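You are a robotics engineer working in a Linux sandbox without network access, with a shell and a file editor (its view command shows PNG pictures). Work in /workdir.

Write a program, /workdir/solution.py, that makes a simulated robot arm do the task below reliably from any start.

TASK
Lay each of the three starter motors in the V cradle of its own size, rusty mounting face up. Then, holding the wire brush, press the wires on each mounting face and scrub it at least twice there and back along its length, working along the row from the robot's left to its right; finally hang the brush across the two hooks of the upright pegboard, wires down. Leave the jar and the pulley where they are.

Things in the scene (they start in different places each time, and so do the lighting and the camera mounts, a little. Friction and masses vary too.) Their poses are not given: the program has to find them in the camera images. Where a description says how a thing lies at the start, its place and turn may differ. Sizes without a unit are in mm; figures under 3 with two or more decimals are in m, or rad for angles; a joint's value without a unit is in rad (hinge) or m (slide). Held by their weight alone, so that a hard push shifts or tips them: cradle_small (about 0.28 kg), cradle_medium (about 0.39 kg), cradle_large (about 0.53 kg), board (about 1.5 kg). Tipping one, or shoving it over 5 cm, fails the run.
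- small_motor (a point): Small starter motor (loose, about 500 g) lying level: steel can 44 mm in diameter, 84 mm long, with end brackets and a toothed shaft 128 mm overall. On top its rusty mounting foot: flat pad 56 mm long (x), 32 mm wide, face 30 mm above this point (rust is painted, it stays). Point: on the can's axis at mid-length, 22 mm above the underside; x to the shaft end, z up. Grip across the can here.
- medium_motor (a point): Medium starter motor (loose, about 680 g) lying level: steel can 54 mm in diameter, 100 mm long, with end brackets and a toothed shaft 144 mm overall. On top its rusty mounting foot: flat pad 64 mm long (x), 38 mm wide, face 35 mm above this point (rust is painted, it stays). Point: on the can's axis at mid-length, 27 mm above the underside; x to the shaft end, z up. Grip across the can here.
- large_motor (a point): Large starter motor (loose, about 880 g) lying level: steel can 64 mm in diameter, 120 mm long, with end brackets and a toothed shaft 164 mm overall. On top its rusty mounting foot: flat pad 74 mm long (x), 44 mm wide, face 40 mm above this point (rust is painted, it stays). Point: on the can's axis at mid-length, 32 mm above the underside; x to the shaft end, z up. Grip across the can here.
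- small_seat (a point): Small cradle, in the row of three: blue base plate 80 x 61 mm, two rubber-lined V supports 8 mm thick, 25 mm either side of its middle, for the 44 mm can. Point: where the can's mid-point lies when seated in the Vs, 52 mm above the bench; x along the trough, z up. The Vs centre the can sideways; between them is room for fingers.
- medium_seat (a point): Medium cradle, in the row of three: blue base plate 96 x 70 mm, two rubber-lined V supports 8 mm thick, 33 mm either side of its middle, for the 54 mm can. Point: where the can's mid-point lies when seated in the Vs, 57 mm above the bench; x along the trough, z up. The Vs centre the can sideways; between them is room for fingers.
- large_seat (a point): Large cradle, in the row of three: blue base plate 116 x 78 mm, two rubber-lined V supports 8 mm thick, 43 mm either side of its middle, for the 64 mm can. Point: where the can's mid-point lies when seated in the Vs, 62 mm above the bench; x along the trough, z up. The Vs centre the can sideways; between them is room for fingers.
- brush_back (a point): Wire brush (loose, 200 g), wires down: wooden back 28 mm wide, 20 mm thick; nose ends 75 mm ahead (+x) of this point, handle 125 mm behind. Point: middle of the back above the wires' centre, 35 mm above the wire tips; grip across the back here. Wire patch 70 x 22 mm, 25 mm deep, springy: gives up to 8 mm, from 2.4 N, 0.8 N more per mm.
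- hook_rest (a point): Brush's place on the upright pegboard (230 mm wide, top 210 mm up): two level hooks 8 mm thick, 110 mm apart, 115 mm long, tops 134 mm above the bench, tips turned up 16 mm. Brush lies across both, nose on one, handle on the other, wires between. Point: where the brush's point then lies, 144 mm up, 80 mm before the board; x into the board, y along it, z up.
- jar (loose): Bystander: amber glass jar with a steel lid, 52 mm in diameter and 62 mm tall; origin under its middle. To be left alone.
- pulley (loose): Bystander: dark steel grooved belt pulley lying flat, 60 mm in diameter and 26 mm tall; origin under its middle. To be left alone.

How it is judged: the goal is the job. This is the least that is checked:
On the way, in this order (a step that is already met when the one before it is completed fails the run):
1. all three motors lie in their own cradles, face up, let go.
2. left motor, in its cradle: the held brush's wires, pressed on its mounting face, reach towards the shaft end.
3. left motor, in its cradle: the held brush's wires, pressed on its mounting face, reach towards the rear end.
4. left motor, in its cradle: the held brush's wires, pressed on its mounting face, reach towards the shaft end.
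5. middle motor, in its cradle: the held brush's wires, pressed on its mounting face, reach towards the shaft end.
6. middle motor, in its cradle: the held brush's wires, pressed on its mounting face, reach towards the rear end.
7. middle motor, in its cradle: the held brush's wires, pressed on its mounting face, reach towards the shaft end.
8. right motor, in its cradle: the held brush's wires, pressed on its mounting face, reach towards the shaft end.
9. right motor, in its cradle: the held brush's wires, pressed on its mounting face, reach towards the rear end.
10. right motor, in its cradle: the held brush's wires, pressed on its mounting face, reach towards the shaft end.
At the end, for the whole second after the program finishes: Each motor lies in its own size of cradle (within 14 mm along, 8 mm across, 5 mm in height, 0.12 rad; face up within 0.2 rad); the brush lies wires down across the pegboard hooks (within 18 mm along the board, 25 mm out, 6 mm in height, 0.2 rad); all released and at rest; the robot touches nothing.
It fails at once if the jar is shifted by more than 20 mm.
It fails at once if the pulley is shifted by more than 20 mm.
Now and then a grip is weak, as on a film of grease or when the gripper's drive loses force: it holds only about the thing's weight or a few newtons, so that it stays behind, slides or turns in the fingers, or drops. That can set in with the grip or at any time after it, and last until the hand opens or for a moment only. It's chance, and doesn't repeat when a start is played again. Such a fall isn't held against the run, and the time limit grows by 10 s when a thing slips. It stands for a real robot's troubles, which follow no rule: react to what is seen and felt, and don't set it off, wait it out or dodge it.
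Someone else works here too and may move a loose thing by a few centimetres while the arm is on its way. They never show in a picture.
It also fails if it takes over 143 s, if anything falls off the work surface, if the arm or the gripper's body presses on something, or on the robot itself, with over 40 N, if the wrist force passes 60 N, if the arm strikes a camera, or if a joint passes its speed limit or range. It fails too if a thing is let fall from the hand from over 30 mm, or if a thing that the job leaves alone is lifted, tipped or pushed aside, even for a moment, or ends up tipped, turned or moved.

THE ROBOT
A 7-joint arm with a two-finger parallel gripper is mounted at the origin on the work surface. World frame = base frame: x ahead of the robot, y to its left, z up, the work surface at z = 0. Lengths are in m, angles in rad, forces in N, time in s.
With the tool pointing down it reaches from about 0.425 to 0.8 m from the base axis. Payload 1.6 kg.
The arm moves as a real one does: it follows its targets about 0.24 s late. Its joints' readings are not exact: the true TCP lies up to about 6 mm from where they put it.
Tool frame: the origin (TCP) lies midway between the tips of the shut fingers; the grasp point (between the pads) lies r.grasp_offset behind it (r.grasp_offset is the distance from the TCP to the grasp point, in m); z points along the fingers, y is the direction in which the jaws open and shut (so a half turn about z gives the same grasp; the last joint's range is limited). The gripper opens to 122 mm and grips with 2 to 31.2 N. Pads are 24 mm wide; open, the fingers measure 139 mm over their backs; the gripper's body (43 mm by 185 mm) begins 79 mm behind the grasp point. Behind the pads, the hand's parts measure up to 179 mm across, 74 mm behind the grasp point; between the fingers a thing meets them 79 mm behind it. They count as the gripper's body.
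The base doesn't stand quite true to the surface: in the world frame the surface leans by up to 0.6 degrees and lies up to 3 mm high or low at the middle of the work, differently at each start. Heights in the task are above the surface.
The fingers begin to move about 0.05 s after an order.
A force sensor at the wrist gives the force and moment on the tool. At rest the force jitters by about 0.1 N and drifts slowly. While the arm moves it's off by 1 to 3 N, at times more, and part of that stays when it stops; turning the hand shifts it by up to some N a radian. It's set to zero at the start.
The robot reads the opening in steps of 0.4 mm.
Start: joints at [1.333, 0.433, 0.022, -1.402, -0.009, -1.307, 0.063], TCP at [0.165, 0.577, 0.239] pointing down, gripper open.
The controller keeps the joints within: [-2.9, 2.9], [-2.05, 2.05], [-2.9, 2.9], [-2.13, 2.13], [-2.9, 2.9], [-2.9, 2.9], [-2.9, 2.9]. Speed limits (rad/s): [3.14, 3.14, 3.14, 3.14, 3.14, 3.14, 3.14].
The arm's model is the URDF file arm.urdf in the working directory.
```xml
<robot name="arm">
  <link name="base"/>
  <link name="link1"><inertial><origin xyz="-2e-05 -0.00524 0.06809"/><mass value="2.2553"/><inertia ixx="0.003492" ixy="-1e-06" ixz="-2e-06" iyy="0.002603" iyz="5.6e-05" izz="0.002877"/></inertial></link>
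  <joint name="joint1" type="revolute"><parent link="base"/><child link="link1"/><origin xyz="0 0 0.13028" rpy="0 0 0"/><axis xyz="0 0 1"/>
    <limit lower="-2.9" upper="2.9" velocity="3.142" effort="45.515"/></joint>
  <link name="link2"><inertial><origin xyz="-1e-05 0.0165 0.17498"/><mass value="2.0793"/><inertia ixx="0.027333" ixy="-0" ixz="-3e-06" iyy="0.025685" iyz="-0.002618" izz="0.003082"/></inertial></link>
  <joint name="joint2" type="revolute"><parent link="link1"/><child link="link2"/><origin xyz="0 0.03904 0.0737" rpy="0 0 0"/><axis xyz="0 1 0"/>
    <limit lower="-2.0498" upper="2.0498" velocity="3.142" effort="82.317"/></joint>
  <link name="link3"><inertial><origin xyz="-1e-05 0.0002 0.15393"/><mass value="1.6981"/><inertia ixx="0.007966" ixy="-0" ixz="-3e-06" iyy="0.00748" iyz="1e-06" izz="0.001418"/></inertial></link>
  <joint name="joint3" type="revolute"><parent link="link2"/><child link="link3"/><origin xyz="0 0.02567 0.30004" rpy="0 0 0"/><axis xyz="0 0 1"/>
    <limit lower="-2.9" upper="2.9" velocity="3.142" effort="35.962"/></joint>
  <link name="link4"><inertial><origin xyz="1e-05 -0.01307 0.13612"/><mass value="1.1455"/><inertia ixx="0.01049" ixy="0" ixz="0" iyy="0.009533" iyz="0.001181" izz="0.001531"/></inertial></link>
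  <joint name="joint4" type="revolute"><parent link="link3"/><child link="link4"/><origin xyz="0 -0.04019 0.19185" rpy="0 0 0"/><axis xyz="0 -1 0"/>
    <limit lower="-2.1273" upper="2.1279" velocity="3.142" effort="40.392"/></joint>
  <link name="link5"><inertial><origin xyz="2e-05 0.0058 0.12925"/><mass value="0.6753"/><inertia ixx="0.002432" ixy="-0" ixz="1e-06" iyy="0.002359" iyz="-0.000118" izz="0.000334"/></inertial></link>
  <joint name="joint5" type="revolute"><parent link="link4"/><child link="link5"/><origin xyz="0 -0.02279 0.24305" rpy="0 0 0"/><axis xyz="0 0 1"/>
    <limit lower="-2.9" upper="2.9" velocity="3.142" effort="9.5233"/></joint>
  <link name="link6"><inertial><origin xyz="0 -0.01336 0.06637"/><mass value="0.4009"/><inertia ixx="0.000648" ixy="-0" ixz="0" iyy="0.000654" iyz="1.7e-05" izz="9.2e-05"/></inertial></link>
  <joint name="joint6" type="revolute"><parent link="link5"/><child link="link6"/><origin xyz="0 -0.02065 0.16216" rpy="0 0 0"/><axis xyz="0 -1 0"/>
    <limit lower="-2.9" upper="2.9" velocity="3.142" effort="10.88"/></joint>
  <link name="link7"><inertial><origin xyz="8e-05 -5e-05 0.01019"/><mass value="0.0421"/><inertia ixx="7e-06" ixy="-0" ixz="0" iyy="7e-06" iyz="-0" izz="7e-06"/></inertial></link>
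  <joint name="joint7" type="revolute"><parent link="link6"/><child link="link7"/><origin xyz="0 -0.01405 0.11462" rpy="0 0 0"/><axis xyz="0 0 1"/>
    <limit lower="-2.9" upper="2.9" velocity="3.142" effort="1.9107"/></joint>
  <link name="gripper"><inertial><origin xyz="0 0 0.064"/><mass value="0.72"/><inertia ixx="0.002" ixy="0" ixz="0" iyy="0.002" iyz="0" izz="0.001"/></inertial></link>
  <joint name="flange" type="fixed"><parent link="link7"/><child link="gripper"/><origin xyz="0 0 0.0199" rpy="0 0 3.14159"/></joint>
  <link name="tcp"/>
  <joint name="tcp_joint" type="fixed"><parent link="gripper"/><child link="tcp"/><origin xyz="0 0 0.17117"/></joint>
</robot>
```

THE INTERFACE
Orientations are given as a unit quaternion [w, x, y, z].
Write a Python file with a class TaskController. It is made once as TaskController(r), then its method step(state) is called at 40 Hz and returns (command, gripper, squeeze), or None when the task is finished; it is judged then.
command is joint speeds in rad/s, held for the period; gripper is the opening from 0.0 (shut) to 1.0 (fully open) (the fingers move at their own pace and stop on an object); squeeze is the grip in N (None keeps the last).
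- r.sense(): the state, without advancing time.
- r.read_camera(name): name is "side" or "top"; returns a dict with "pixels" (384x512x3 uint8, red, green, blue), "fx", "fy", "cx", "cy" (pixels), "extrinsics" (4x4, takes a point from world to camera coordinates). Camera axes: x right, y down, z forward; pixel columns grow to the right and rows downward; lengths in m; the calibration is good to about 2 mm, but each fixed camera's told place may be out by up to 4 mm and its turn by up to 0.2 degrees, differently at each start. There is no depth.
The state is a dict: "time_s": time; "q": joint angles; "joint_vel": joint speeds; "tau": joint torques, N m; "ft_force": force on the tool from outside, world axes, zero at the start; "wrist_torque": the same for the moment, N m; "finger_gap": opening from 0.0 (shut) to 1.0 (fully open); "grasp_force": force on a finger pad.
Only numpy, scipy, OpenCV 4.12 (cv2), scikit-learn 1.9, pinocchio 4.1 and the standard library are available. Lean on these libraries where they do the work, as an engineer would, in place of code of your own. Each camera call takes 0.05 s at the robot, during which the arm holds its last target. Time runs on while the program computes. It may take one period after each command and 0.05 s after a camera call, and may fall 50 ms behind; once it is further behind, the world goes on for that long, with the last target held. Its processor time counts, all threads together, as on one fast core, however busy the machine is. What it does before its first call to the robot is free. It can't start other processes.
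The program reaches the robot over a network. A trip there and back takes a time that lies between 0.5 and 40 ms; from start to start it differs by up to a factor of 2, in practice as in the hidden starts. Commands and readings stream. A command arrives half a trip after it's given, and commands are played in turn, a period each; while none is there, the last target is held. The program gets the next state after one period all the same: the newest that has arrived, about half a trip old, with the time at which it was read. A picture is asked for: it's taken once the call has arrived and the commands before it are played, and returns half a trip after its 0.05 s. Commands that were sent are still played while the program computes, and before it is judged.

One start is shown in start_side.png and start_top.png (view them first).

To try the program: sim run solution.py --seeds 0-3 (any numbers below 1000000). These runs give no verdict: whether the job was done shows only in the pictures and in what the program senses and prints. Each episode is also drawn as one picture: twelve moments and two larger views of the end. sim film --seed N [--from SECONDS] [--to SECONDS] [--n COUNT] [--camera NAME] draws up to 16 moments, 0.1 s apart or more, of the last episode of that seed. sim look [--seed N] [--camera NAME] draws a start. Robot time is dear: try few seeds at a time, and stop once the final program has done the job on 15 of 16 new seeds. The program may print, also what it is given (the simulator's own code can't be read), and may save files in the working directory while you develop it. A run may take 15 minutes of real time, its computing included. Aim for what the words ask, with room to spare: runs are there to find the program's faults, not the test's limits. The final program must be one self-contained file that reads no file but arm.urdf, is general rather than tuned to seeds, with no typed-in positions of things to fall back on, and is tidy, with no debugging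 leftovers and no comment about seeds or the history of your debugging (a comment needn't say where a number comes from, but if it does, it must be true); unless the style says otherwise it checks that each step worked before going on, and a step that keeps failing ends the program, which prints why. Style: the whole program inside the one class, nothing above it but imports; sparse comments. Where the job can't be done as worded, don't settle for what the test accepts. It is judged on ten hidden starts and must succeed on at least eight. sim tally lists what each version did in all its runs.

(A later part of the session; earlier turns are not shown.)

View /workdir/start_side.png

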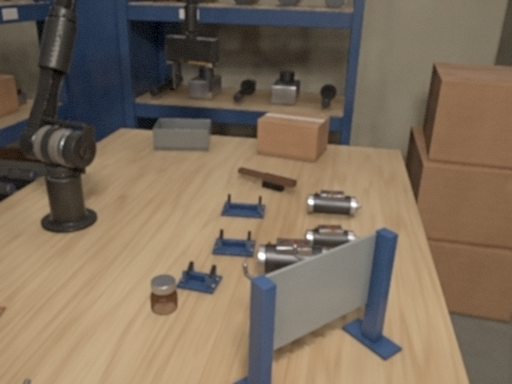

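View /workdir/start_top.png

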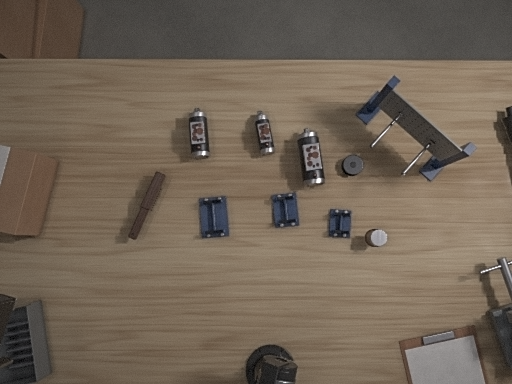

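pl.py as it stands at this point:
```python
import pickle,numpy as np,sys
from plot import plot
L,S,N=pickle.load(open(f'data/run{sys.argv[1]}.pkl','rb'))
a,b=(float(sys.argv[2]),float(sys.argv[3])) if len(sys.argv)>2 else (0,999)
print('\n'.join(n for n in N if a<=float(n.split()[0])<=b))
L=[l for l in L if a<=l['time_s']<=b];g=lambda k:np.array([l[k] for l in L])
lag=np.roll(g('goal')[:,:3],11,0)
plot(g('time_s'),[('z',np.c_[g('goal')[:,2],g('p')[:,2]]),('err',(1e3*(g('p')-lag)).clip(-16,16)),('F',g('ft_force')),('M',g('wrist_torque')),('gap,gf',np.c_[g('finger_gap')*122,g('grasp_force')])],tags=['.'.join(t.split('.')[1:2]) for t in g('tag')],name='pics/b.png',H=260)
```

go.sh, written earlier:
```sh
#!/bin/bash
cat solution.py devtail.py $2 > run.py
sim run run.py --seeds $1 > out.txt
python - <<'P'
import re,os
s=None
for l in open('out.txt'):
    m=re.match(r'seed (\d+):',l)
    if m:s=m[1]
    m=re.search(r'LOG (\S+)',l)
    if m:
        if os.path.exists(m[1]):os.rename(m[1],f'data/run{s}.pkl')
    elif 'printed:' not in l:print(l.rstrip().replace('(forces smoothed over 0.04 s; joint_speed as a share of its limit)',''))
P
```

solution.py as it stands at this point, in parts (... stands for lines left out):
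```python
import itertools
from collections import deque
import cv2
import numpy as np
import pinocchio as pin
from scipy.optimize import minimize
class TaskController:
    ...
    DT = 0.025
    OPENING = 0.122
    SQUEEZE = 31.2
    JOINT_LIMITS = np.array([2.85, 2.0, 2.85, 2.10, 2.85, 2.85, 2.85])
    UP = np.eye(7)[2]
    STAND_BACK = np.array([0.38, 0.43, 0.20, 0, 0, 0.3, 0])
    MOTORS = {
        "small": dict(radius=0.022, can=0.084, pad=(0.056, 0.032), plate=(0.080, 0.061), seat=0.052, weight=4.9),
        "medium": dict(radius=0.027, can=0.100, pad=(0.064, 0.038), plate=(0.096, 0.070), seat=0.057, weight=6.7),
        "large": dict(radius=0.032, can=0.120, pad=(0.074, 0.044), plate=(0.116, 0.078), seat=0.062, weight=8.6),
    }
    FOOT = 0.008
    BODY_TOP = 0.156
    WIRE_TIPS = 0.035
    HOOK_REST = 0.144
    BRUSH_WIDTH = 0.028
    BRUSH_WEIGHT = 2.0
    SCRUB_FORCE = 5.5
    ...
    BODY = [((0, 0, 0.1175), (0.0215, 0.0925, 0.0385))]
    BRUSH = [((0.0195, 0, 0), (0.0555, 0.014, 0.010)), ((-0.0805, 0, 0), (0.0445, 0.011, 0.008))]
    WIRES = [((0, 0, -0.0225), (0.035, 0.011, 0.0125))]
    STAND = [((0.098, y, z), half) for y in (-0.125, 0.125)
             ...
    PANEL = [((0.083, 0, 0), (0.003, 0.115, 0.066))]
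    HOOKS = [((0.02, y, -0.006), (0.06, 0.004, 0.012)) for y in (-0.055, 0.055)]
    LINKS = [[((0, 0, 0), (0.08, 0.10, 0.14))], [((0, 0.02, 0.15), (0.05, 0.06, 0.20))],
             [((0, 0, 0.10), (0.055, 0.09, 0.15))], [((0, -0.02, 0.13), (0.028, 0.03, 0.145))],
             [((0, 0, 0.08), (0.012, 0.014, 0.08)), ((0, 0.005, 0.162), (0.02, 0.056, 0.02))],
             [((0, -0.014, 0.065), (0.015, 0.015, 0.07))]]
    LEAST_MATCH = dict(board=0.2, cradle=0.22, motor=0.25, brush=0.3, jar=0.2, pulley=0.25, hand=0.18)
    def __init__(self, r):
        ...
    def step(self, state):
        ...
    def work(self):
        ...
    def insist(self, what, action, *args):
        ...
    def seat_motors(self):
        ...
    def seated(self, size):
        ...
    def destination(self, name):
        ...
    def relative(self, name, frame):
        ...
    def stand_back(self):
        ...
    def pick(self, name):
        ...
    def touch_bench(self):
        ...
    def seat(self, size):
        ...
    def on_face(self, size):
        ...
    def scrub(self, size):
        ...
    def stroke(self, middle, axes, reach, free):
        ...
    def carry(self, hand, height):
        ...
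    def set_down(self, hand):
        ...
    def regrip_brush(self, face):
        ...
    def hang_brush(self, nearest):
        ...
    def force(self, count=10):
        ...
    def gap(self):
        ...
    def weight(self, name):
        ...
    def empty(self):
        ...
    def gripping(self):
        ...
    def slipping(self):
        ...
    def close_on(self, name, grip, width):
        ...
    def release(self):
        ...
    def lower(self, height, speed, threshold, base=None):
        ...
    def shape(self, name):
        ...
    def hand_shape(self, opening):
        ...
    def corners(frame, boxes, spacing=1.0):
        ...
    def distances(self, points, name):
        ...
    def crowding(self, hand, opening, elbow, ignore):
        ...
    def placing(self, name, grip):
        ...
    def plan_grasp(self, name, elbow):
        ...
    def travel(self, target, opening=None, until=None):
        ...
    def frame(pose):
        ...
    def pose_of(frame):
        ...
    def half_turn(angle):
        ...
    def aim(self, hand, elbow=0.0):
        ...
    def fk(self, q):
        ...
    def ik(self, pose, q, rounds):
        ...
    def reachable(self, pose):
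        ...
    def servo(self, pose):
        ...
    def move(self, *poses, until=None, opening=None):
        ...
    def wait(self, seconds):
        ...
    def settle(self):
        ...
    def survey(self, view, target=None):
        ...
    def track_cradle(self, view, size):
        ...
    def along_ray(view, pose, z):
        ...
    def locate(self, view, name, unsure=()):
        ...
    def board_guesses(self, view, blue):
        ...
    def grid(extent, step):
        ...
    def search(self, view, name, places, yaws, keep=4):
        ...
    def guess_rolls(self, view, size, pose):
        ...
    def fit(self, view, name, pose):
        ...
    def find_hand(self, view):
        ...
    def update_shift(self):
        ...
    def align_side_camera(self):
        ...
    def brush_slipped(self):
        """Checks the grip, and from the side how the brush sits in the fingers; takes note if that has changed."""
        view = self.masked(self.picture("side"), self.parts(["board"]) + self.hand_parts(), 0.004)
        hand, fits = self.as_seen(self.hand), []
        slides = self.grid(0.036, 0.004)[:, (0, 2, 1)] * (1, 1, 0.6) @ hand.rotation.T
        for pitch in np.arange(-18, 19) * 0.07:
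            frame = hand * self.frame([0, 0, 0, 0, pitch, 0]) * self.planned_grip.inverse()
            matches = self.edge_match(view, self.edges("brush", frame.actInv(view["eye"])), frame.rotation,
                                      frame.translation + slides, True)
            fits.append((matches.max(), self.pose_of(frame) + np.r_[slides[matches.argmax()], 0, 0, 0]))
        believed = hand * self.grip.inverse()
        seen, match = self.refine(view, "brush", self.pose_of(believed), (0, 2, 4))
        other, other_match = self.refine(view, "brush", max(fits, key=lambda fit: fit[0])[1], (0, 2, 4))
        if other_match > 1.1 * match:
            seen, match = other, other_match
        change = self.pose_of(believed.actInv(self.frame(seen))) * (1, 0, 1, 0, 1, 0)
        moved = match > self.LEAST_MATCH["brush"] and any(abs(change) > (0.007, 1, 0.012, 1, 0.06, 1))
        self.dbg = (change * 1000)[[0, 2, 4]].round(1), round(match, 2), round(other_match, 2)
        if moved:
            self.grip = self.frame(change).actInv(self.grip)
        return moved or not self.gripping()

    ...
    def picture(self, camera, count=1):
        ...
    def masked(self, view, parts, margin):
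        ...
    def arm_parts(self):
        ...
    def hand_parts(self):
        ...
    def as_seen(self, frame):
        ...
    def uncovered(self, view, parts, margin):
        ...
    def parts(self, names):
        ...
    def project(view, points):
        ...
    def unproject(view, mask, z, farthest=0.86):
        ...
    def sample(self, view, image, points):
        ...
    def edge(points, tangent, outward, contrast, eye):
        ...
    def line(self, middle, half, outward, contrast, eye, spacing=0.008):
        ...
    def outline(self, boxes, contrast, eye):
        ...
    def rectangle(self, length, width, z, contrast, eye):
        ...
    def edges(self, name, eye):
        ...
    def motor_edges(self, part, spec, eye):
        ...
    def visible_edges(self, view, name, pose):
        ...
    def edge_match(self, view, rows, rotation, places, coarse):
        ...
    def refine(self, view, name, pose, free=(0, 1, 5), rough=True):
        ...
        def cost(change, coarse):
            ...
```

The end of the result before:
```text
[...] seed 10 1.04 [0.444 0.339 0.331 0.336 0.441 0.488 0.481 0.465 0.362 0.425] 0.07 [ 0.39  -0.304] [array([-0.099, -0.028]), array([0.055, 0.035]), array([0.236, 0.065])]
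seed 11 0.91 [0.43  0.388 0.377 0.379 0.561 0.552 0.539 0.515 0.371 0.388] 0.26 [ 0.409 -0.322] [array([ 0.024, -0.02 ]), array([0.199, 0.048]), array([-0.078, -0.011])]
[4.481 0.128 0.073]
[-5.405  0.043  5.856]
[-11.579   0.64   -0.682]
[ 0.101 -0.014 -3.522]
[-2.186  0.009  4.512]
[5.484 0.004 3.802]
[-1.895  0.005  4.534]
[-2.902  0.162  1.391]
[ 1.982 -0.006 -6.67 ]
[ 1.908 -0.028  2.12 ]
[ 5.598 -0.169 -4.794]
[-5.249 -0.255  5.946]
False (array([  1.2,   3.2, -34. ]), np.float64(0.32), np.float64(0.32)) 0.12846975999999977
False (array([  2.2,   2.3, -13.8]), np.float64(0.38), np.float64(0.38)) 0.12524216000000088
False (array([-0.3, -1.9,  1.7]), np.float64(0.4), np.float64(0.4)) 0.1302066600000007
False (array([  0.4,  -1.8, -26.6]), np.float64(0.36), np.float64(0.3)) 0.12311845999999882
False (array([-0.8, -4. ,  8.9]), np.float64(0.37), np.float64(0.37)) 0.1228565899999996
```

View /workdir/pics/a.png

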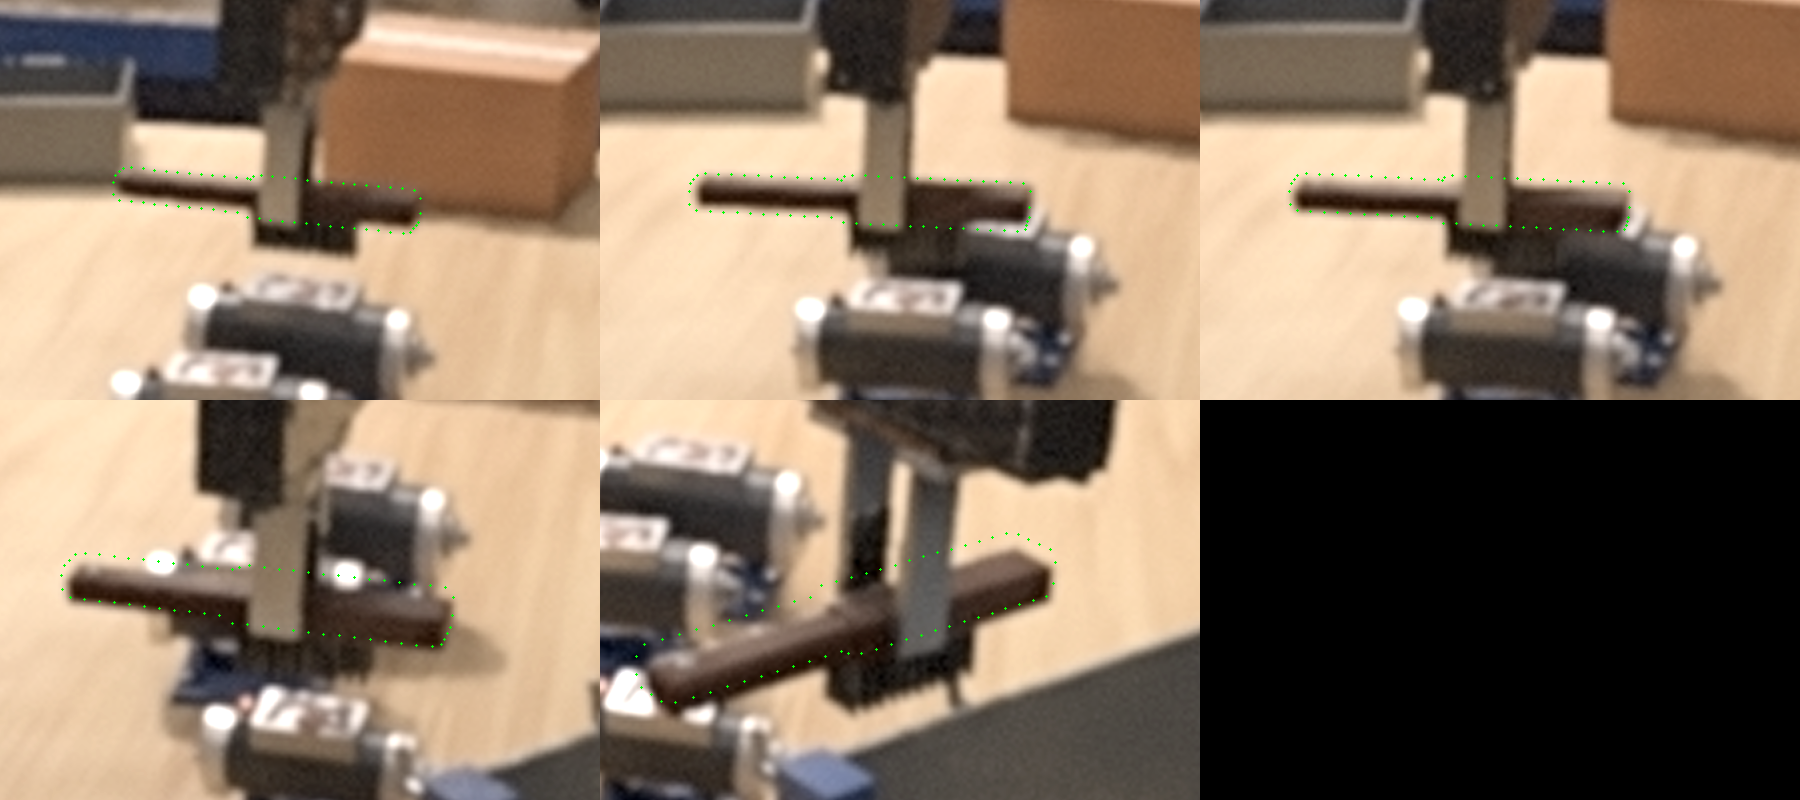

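```bash
cd /workdir; sed -i 's/moved = match > self.LEAST_MATCH\["brush"\] and any(abs(change) > (0.007, 1, 0.012, 1, 0.06, 1))/moved = match > 0.22 and any(abs(change) > (0.007, 1, 0.012, 1, 0.07, 1))/' solution.py; time ./go.sh 1-4; for s in 4 3 2 1; do echo "== $s"; python pl.py $s | cut -c1-110; done
```

View /workdir/pics/b.png

```text
seed 1: ran (84.73 s, 2.48 s of it while the program computed)
  peaks : {'wrist_N': 8.26, 'joint_speed': 0.62}
    Done: motors seated and scrubbed, brush on its hooks.
    motor large [-1.429  0.     0.     0.005 -0.     0.   ]
    motor medium [ 1.73  -0.     0.     0.073  0.     0.   ]
    motor small [ 0.536  0.     0.     0.004 -0.     0.   ]
    brush [ 2.597  5.226  0.     0.    -0.     0.015]
seed 2: ran (98.67 s, 2.52 s of it while the program computed)
  peaks : {'wrist_N': 8.68, 'joint_speed': 0.6}; upsets: ['starter_small was moved 19 mm at 3.0 s']
    Done: motors seated and scrubbed, brush on its hooks.
    motor large [ 0.874 -0.     0.    -0.06  -0.     0.   ]
    motor medium [ 0.511 -0.     0.     0.031  0.     0.   ]
    motor small [2.127 0.    0.    0.023 0.    0.   ]
    brush [ 1.705  5.231  0.     0.    -0.     0.005]
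seed 3: ran (98.84 s, 3.31 s of it while the program computed)
  peaks : {'wrist_N': 10.29, 'joint_speed': 0.57}; upsets: ['starter_small was moved 25 mm at 2.2 s']
    Trying to pick up the small motor: it has moved.
    Trying to scrub the medium motor: the brush gave way in the fingers.
    Done: motors seated and scrubbed, brush on its hooks.
    motor large [ 1.687 -0.     0.    -0.025 -0.     0.   ]
    motor medium [ 1.404  0.     0.     0.081 -0.     0.   ]
    motor small [ 1.369  0.     0.    -0.016 -0.     0.   ]
    brush [-0.557  4.768  0.     0.     0.    -0.033]
seed 4: ran (85.08 s, 2.48 s of it while the program computed)
  peaks : {'wrist_N': 8.91, 'joint_speed': 0.54}
    Done: motors seated and scrubbed, brush on its hooks.
    motor large [ 1.556 -0.     0.    -0.031  0.     0.   ]
    motor medium [-1.155  0.     0.     0.005  0.     0.   ]
    motor small [ 1.153 -0.     0.    -0.002  0.     0.   ]
    brush [ 2.538  4.713  0.     0.    -0.     0.007]
seed 1 drawn, picture: /workdir/pics/film_20_1.png
seed 2 drawn, picture: /workdir/pics/film_20_2.png
seed 3 drawn, picture: /workdir/pics/film_20_3.png
seed 4 drawn, picture: /workdir/pics/film_20_4.png
4 run
== 4
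0.0 side [-2.996 -0.145  1.405] 0.40282275251400546
4.3 shift [ 2.4 -3.5  0. ] pick.settle 0.29
4.3 locate motor small True [0.619 0.27  0.022 0.016 0.    0.234] moved 0.3
4.3 grasp motor small [0.   0.   0.   0.   0.05 0.  ] [0.044 0.066] 0.00s
12.5 shift [-1.3 -5.7  6.8] seat.carry.settle 0.36
16.8 shift [-0.2 -4.3  6.8] pick.settle 0.29
16.8 locate motor large True [ 0.692  0.067  0.032  0.032  0.    -0.008] moved 0.2
16.8 grasp motor large [0.   0.   0.   0.   0.05 0.  ] [0.064 0.086] 0.00s
23.9 shift [-1.8 -3.5  6.8] seat.carry.settle 0.42
28.8 shift [-0.5 -3.7  6.8] pick.settle 0.34
28.8 locate motor medium True [ 0.604 -0.121  0.027 -0.049  0.     0.119] moved 0.5
28.8 grasp motor medium [0.   0.   0.   0.   0.05 0.  ] [0.054 0.076] 0.00s
35.1 shift [-1.3 -4.6  6.8] seat.carry.settle 0.44
41.2 shift [-0.6 -5.5  6.8] scrub.pick.settle 0.35
41.2 locate brush True [0.495 0.354 0.035 0.    0.    0.135] moved 1.0
41.2 grasp brush [-0.008  0.     0.002  0.     0.05   0.   ] [0.028 0.05 ] 0.00s
46.9 shift [-1.6 -5.6  6.8] scrub.carry.settle 0.32
46.9 inhand False [-1.2  0.8  1. ] 0.41 0.41
55.0 inhand False [-1.   0.6  1.2] 0.41 0.41
56.9 shift [-1.6 -4.8  6.8] scrub.carry.settle 0.41
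56.9 inhand False [-0.3  0.3  5.1] 0.4 0.4
65.4 inhand False [0.2 0.2 1.3] 0.38 0.38
67.3 shift [-2.  -3.4  6.8] scrub.carry.settle 0.40
67.3 inhand False [ 0.1  0.6 -3. ] 0.35 0.35
76.2 inhand False [ 0.9  1.  -1.3] 0.33 0.33
78.2 shift [-1.7 -3.6  6.8] hang_brush.carry.settle 0.33
78.2 inhand False [ 1.3 -1.8  8.4] 0.31 0.31
83.5 locate pulley True [ 0.506 -0.272  0.026  0.     0.     0.147] moved 3.1
== 3
0.0 side [ 1.726 -0.09  -5.837] 0.37648393742396774
4.2 shift [-1.8 -0.7  0. ] pick.settle 0.38
4.2 locate motor small True [ 0.61   0.3    0.022 -0.01   0.    -0.103] moved 24.3
5.6 shift [-1.7 -0.5  0. ] pick.settle 0.37
5.6 locate motor small True [ 0.61   0.3    0.022 -0.032  0.    -0.089] moved 0.2
5.6 grasp motor small [0.   0.   0.   0.   0.05 0.  ] [0.044 0.066] 0.00s
13.7 shift [-3.1 -0.3  5.1] seat.carry.settle 0.38
18.7 shift [-3.3 -0.9  5.1] pick.settle 0.36
18.7 locate motor large True [ 0.657  0.06   0.032 -0.005  0.     0.19 ] moved 0.2
18.7 grasp motor large [0.   0.   0.   0.   0.05 0.  ] [0.064 0.086] 0.00s
25.5 shift [-2.6 -1.1  5.1] seat.carry.settle 0.29
30.2 shift [-3.9  0.4  5.1] pick.settle 0.43
30.2 locate motor medium True [ 0.606 -0.113  0.027 -0.021  0.    -0.259] moved 0.4
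30.2 locate motor small True [0.457 0.014 0.022 0.53  0.    0.056] moved 31.7
30.2 grasp motor medium [0.   0.   0.   0.   0.05 0.  ] [0.054 0.076] 0.00s
36.6 shift [-3.   1.1  5.1] seat.carry.settle 0.41
43.1 shift [-1.2 -1.6  5.1] scrub.pick.settle 0.25
43.1 locate brush True [0.413 0.347 0.035 0.    0.    0.298] moved 1.4
43.1 grasp brush [-0.008  0.     0.002  0.     0.05   0.   ] [0.028 0.05 ] 0.00s
48.8 shift [-2.7 -1.3  5.1] scrub.carry.settle 0.31
48.8 inhand False [ -2.2   3.5 -45.7] 0.32 0.3
57.8 inhand False [ -0.2   1.2 -35.6] 0.37 0.37
59.5 shift [-3.1 -0.3  5.1] scrub.carry.settle 0.34
59.5 inhand False [ 0.5 -5.2 50.1] 0.36 0.36
67.6 inhand False [ -2.4   4.  -44.8] 0.34 0.34
69.5 shift [-3.2  1.4  5.1] scrub.carry.settle 0.39
69.5 inhand False [6.8 1.3 5.5] 0.39 0.4
78.1 inhand True [  8.    6.2 -44.1] 0.37 0.37
78.8 inhand False [ 0.2 -0.  -2.5] 0.37 0.35
81.1 shift [-3.3  1.6  5.1] scrub.carry.settle 0.39
81.1 inhand False [-4.6  2.9  2.3] 0.36 0.37
89.6 inhand False [ -3.    4.5 -20.7] 0.36 0.37
92.0 shift [-3.3  1.4  5.1] hang_brush.carry.settle 0.37
92.0 inhand True [-8.4  1.8  9.6] 0.36 0.34
== 2
0.0 side [ 1.229 -0.24   2.83 ] 0.37683012050384135
4.4 shift [-4.4 -1.9  0. ] pick.settle 0.36
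4.4 locate motor large True [ 0.612  0.194  0.032  0.044  0.    -0.109] moved 0.2
4.4 grasp motor large [0.   0.   0.   0.   0.05 0.  ] [0.064 0.086] 0.00s
13.2 shift [-5.4  0.3  5.9] seat.carry.settle 0.31
18.1 shift [-6.9 -0.9  5.9] pick.settle 0.31
18.1 locate motor small True [ 0.712  0.043  0.022 -0.049  0.     0.214] moved 0.9
18.1 grasp motor small [0.   0.   0.   0.   0.05 0.  ] [0.044 0.066] 0.00s
24.5 shift [-5.4 -1.8  5.9] seat.carry.settle 0.30
28.9 shift [-6.5  0.1  5.9] pick.settle 0.40
28.9 locate motor medium True [ 0.633 -0.079  0.027 -0.009  0.    -0.075] moved 0.4
28.9 grasp motor medium [0.   0.   0.   0.   0.05 0.  ] [0.054 0.076] 0.00s
35.0 shift [-5.7 -0.2  5.9] seat.carry.settle 0.21
41.7 shift [-5.9  0.4  5.9] pick.settle 0.36
41.7 grasp motor large [0.   0.   0.   0.   0.05 0.  ] [0.064 0.086] 0.00s
47.3 shift [-5.7  0.4  5.9] seat.carry.settle 0.27
53.7 shift [-5.5 -2.4  5.9] scrub.pick.settle 0.35
53.7 locate brush True [0.437 0.369 0.035 0.    0.    0.295] moved 0.7
53.7 grasp brush [-0.008  0.     0.002  0.     0.05   0.   ] [0.028 0.05 ] 0.00s
59.3 shift [-5.6 -1.3  5.9] scrub.carry.settle 0.28
59.3 inhand False [  1.1   1.2 -16.6] 0.38 0.38
67.4 inhand False [  0.6   2.1 -21.9] 0.38 0.38
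69.4 shift [-5.8  0.5  5.9] scrub.carry.settle 0.22
69.4 inhand False [4.  0.7 8.7] 0.37 0.38
78.1 inhand False [ 3.3  0.7 11.1] 0.37 0.38
80.0 shift [-5.7  0.6  5.9] scrub.carry.settle 0.25
80.0 inhand False [  1.    4.6 -41.1] 0.34 0.37
89.2 inhand False [ 1.7 -0.5 19.6] 0.32 0.32
91.5 shift [-5.8  0.6  5.9] hang_brush.carry.settle 0.32
91.5 inhand False [1.5 2.7 5.9] 0.32 0.32
== 1
0.0 side [ 5.625 -0.158 -4.48 ] 0.39809920055927295
4.1 shift [ 5.7 -6.5  0. ] pick.settle 0.29
4.1 locate motor medium True [0.598 0.274 0.027 0.097 0.    0.124] moved 0.1
4.1 grasp motor medium [0.   0.   0.   0.   0.05 0.  ] [0.054 0.076] 0.00s
12.8 shift [ 2.1 -6.2  3.8] seat.carry.settle 0.39
17.5 shift [ 3.  -7.4  3.8] pick.settle 0.32
17.5 locate motor small True [ 0.6    0.105  0.022  0.104  0.    -0.178] moved 0.4
17.5 grasp motor small [0.   0.   0.   0.   0.05 0.  ] [0.044 0.066] 0.00s
23.9 shift [ 2.2 -7.2  3.8] seat.carry.settle 0.38
28.1 shift [ 2.6 -6.5  3.8] pick.settle 0.35
28.1 locate motor small True [0.472 0.032 0.022 0.525 0.    0.139] moved 31.6
28.1 grasp motor large [0.   0.   0.   0.   0.05 0.  ] [0.064 0.086] 0.00s
34.9 shift [ 2.7 -7.7  3.8] seat.carry.settle 0.29
40.7 shift [ 4.3 -7.7  3.8] scrub.pick.settle 0.29
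40.7 locate brush True [0.473 0.371 0.035 0.    0.    0.389] moved 2.2
40.7 grasp brush [-0.008  0.     0.002  0.     0.05   0.   ] [0.028 0.05 ] 0.00s
46.4 shift [ 2.7 -7.5  3.8] scrub.carry.settle 0.28
46.4 inhand False [ -0.9   1.1 -13.5] 0.32 0.32
55.3 inhand False [-1.8  0.   7. ] 0.37 0.36
57.1 shift [ 2.1 -7.1  3.8] scrub.carry.settle 0.38
57.1 inhand False [ -1.2   4.  -26. ] 0.39 0.39
65.2 inhand False [ -1.1   5.1 -23.7] 0.36 0.36
66.9 shift [ 1.8 -6.1  3.8] scrub.carry.settle 0.36
66.9 inhand False [-1.3  1.   7.8] 0.35 0.35
75.4 inhand False [-2.2  2.2 -3.7] 0.36 0.36
77.7 shift [ 1.9 -6.2  3.8] hang_brush.carry.settle 0.36
77.7 inhand False [-1.2  0.3 32.3] 0.28 0.28

real	1m44.040s
user	0m0.054s
sys	0m0.025s
```

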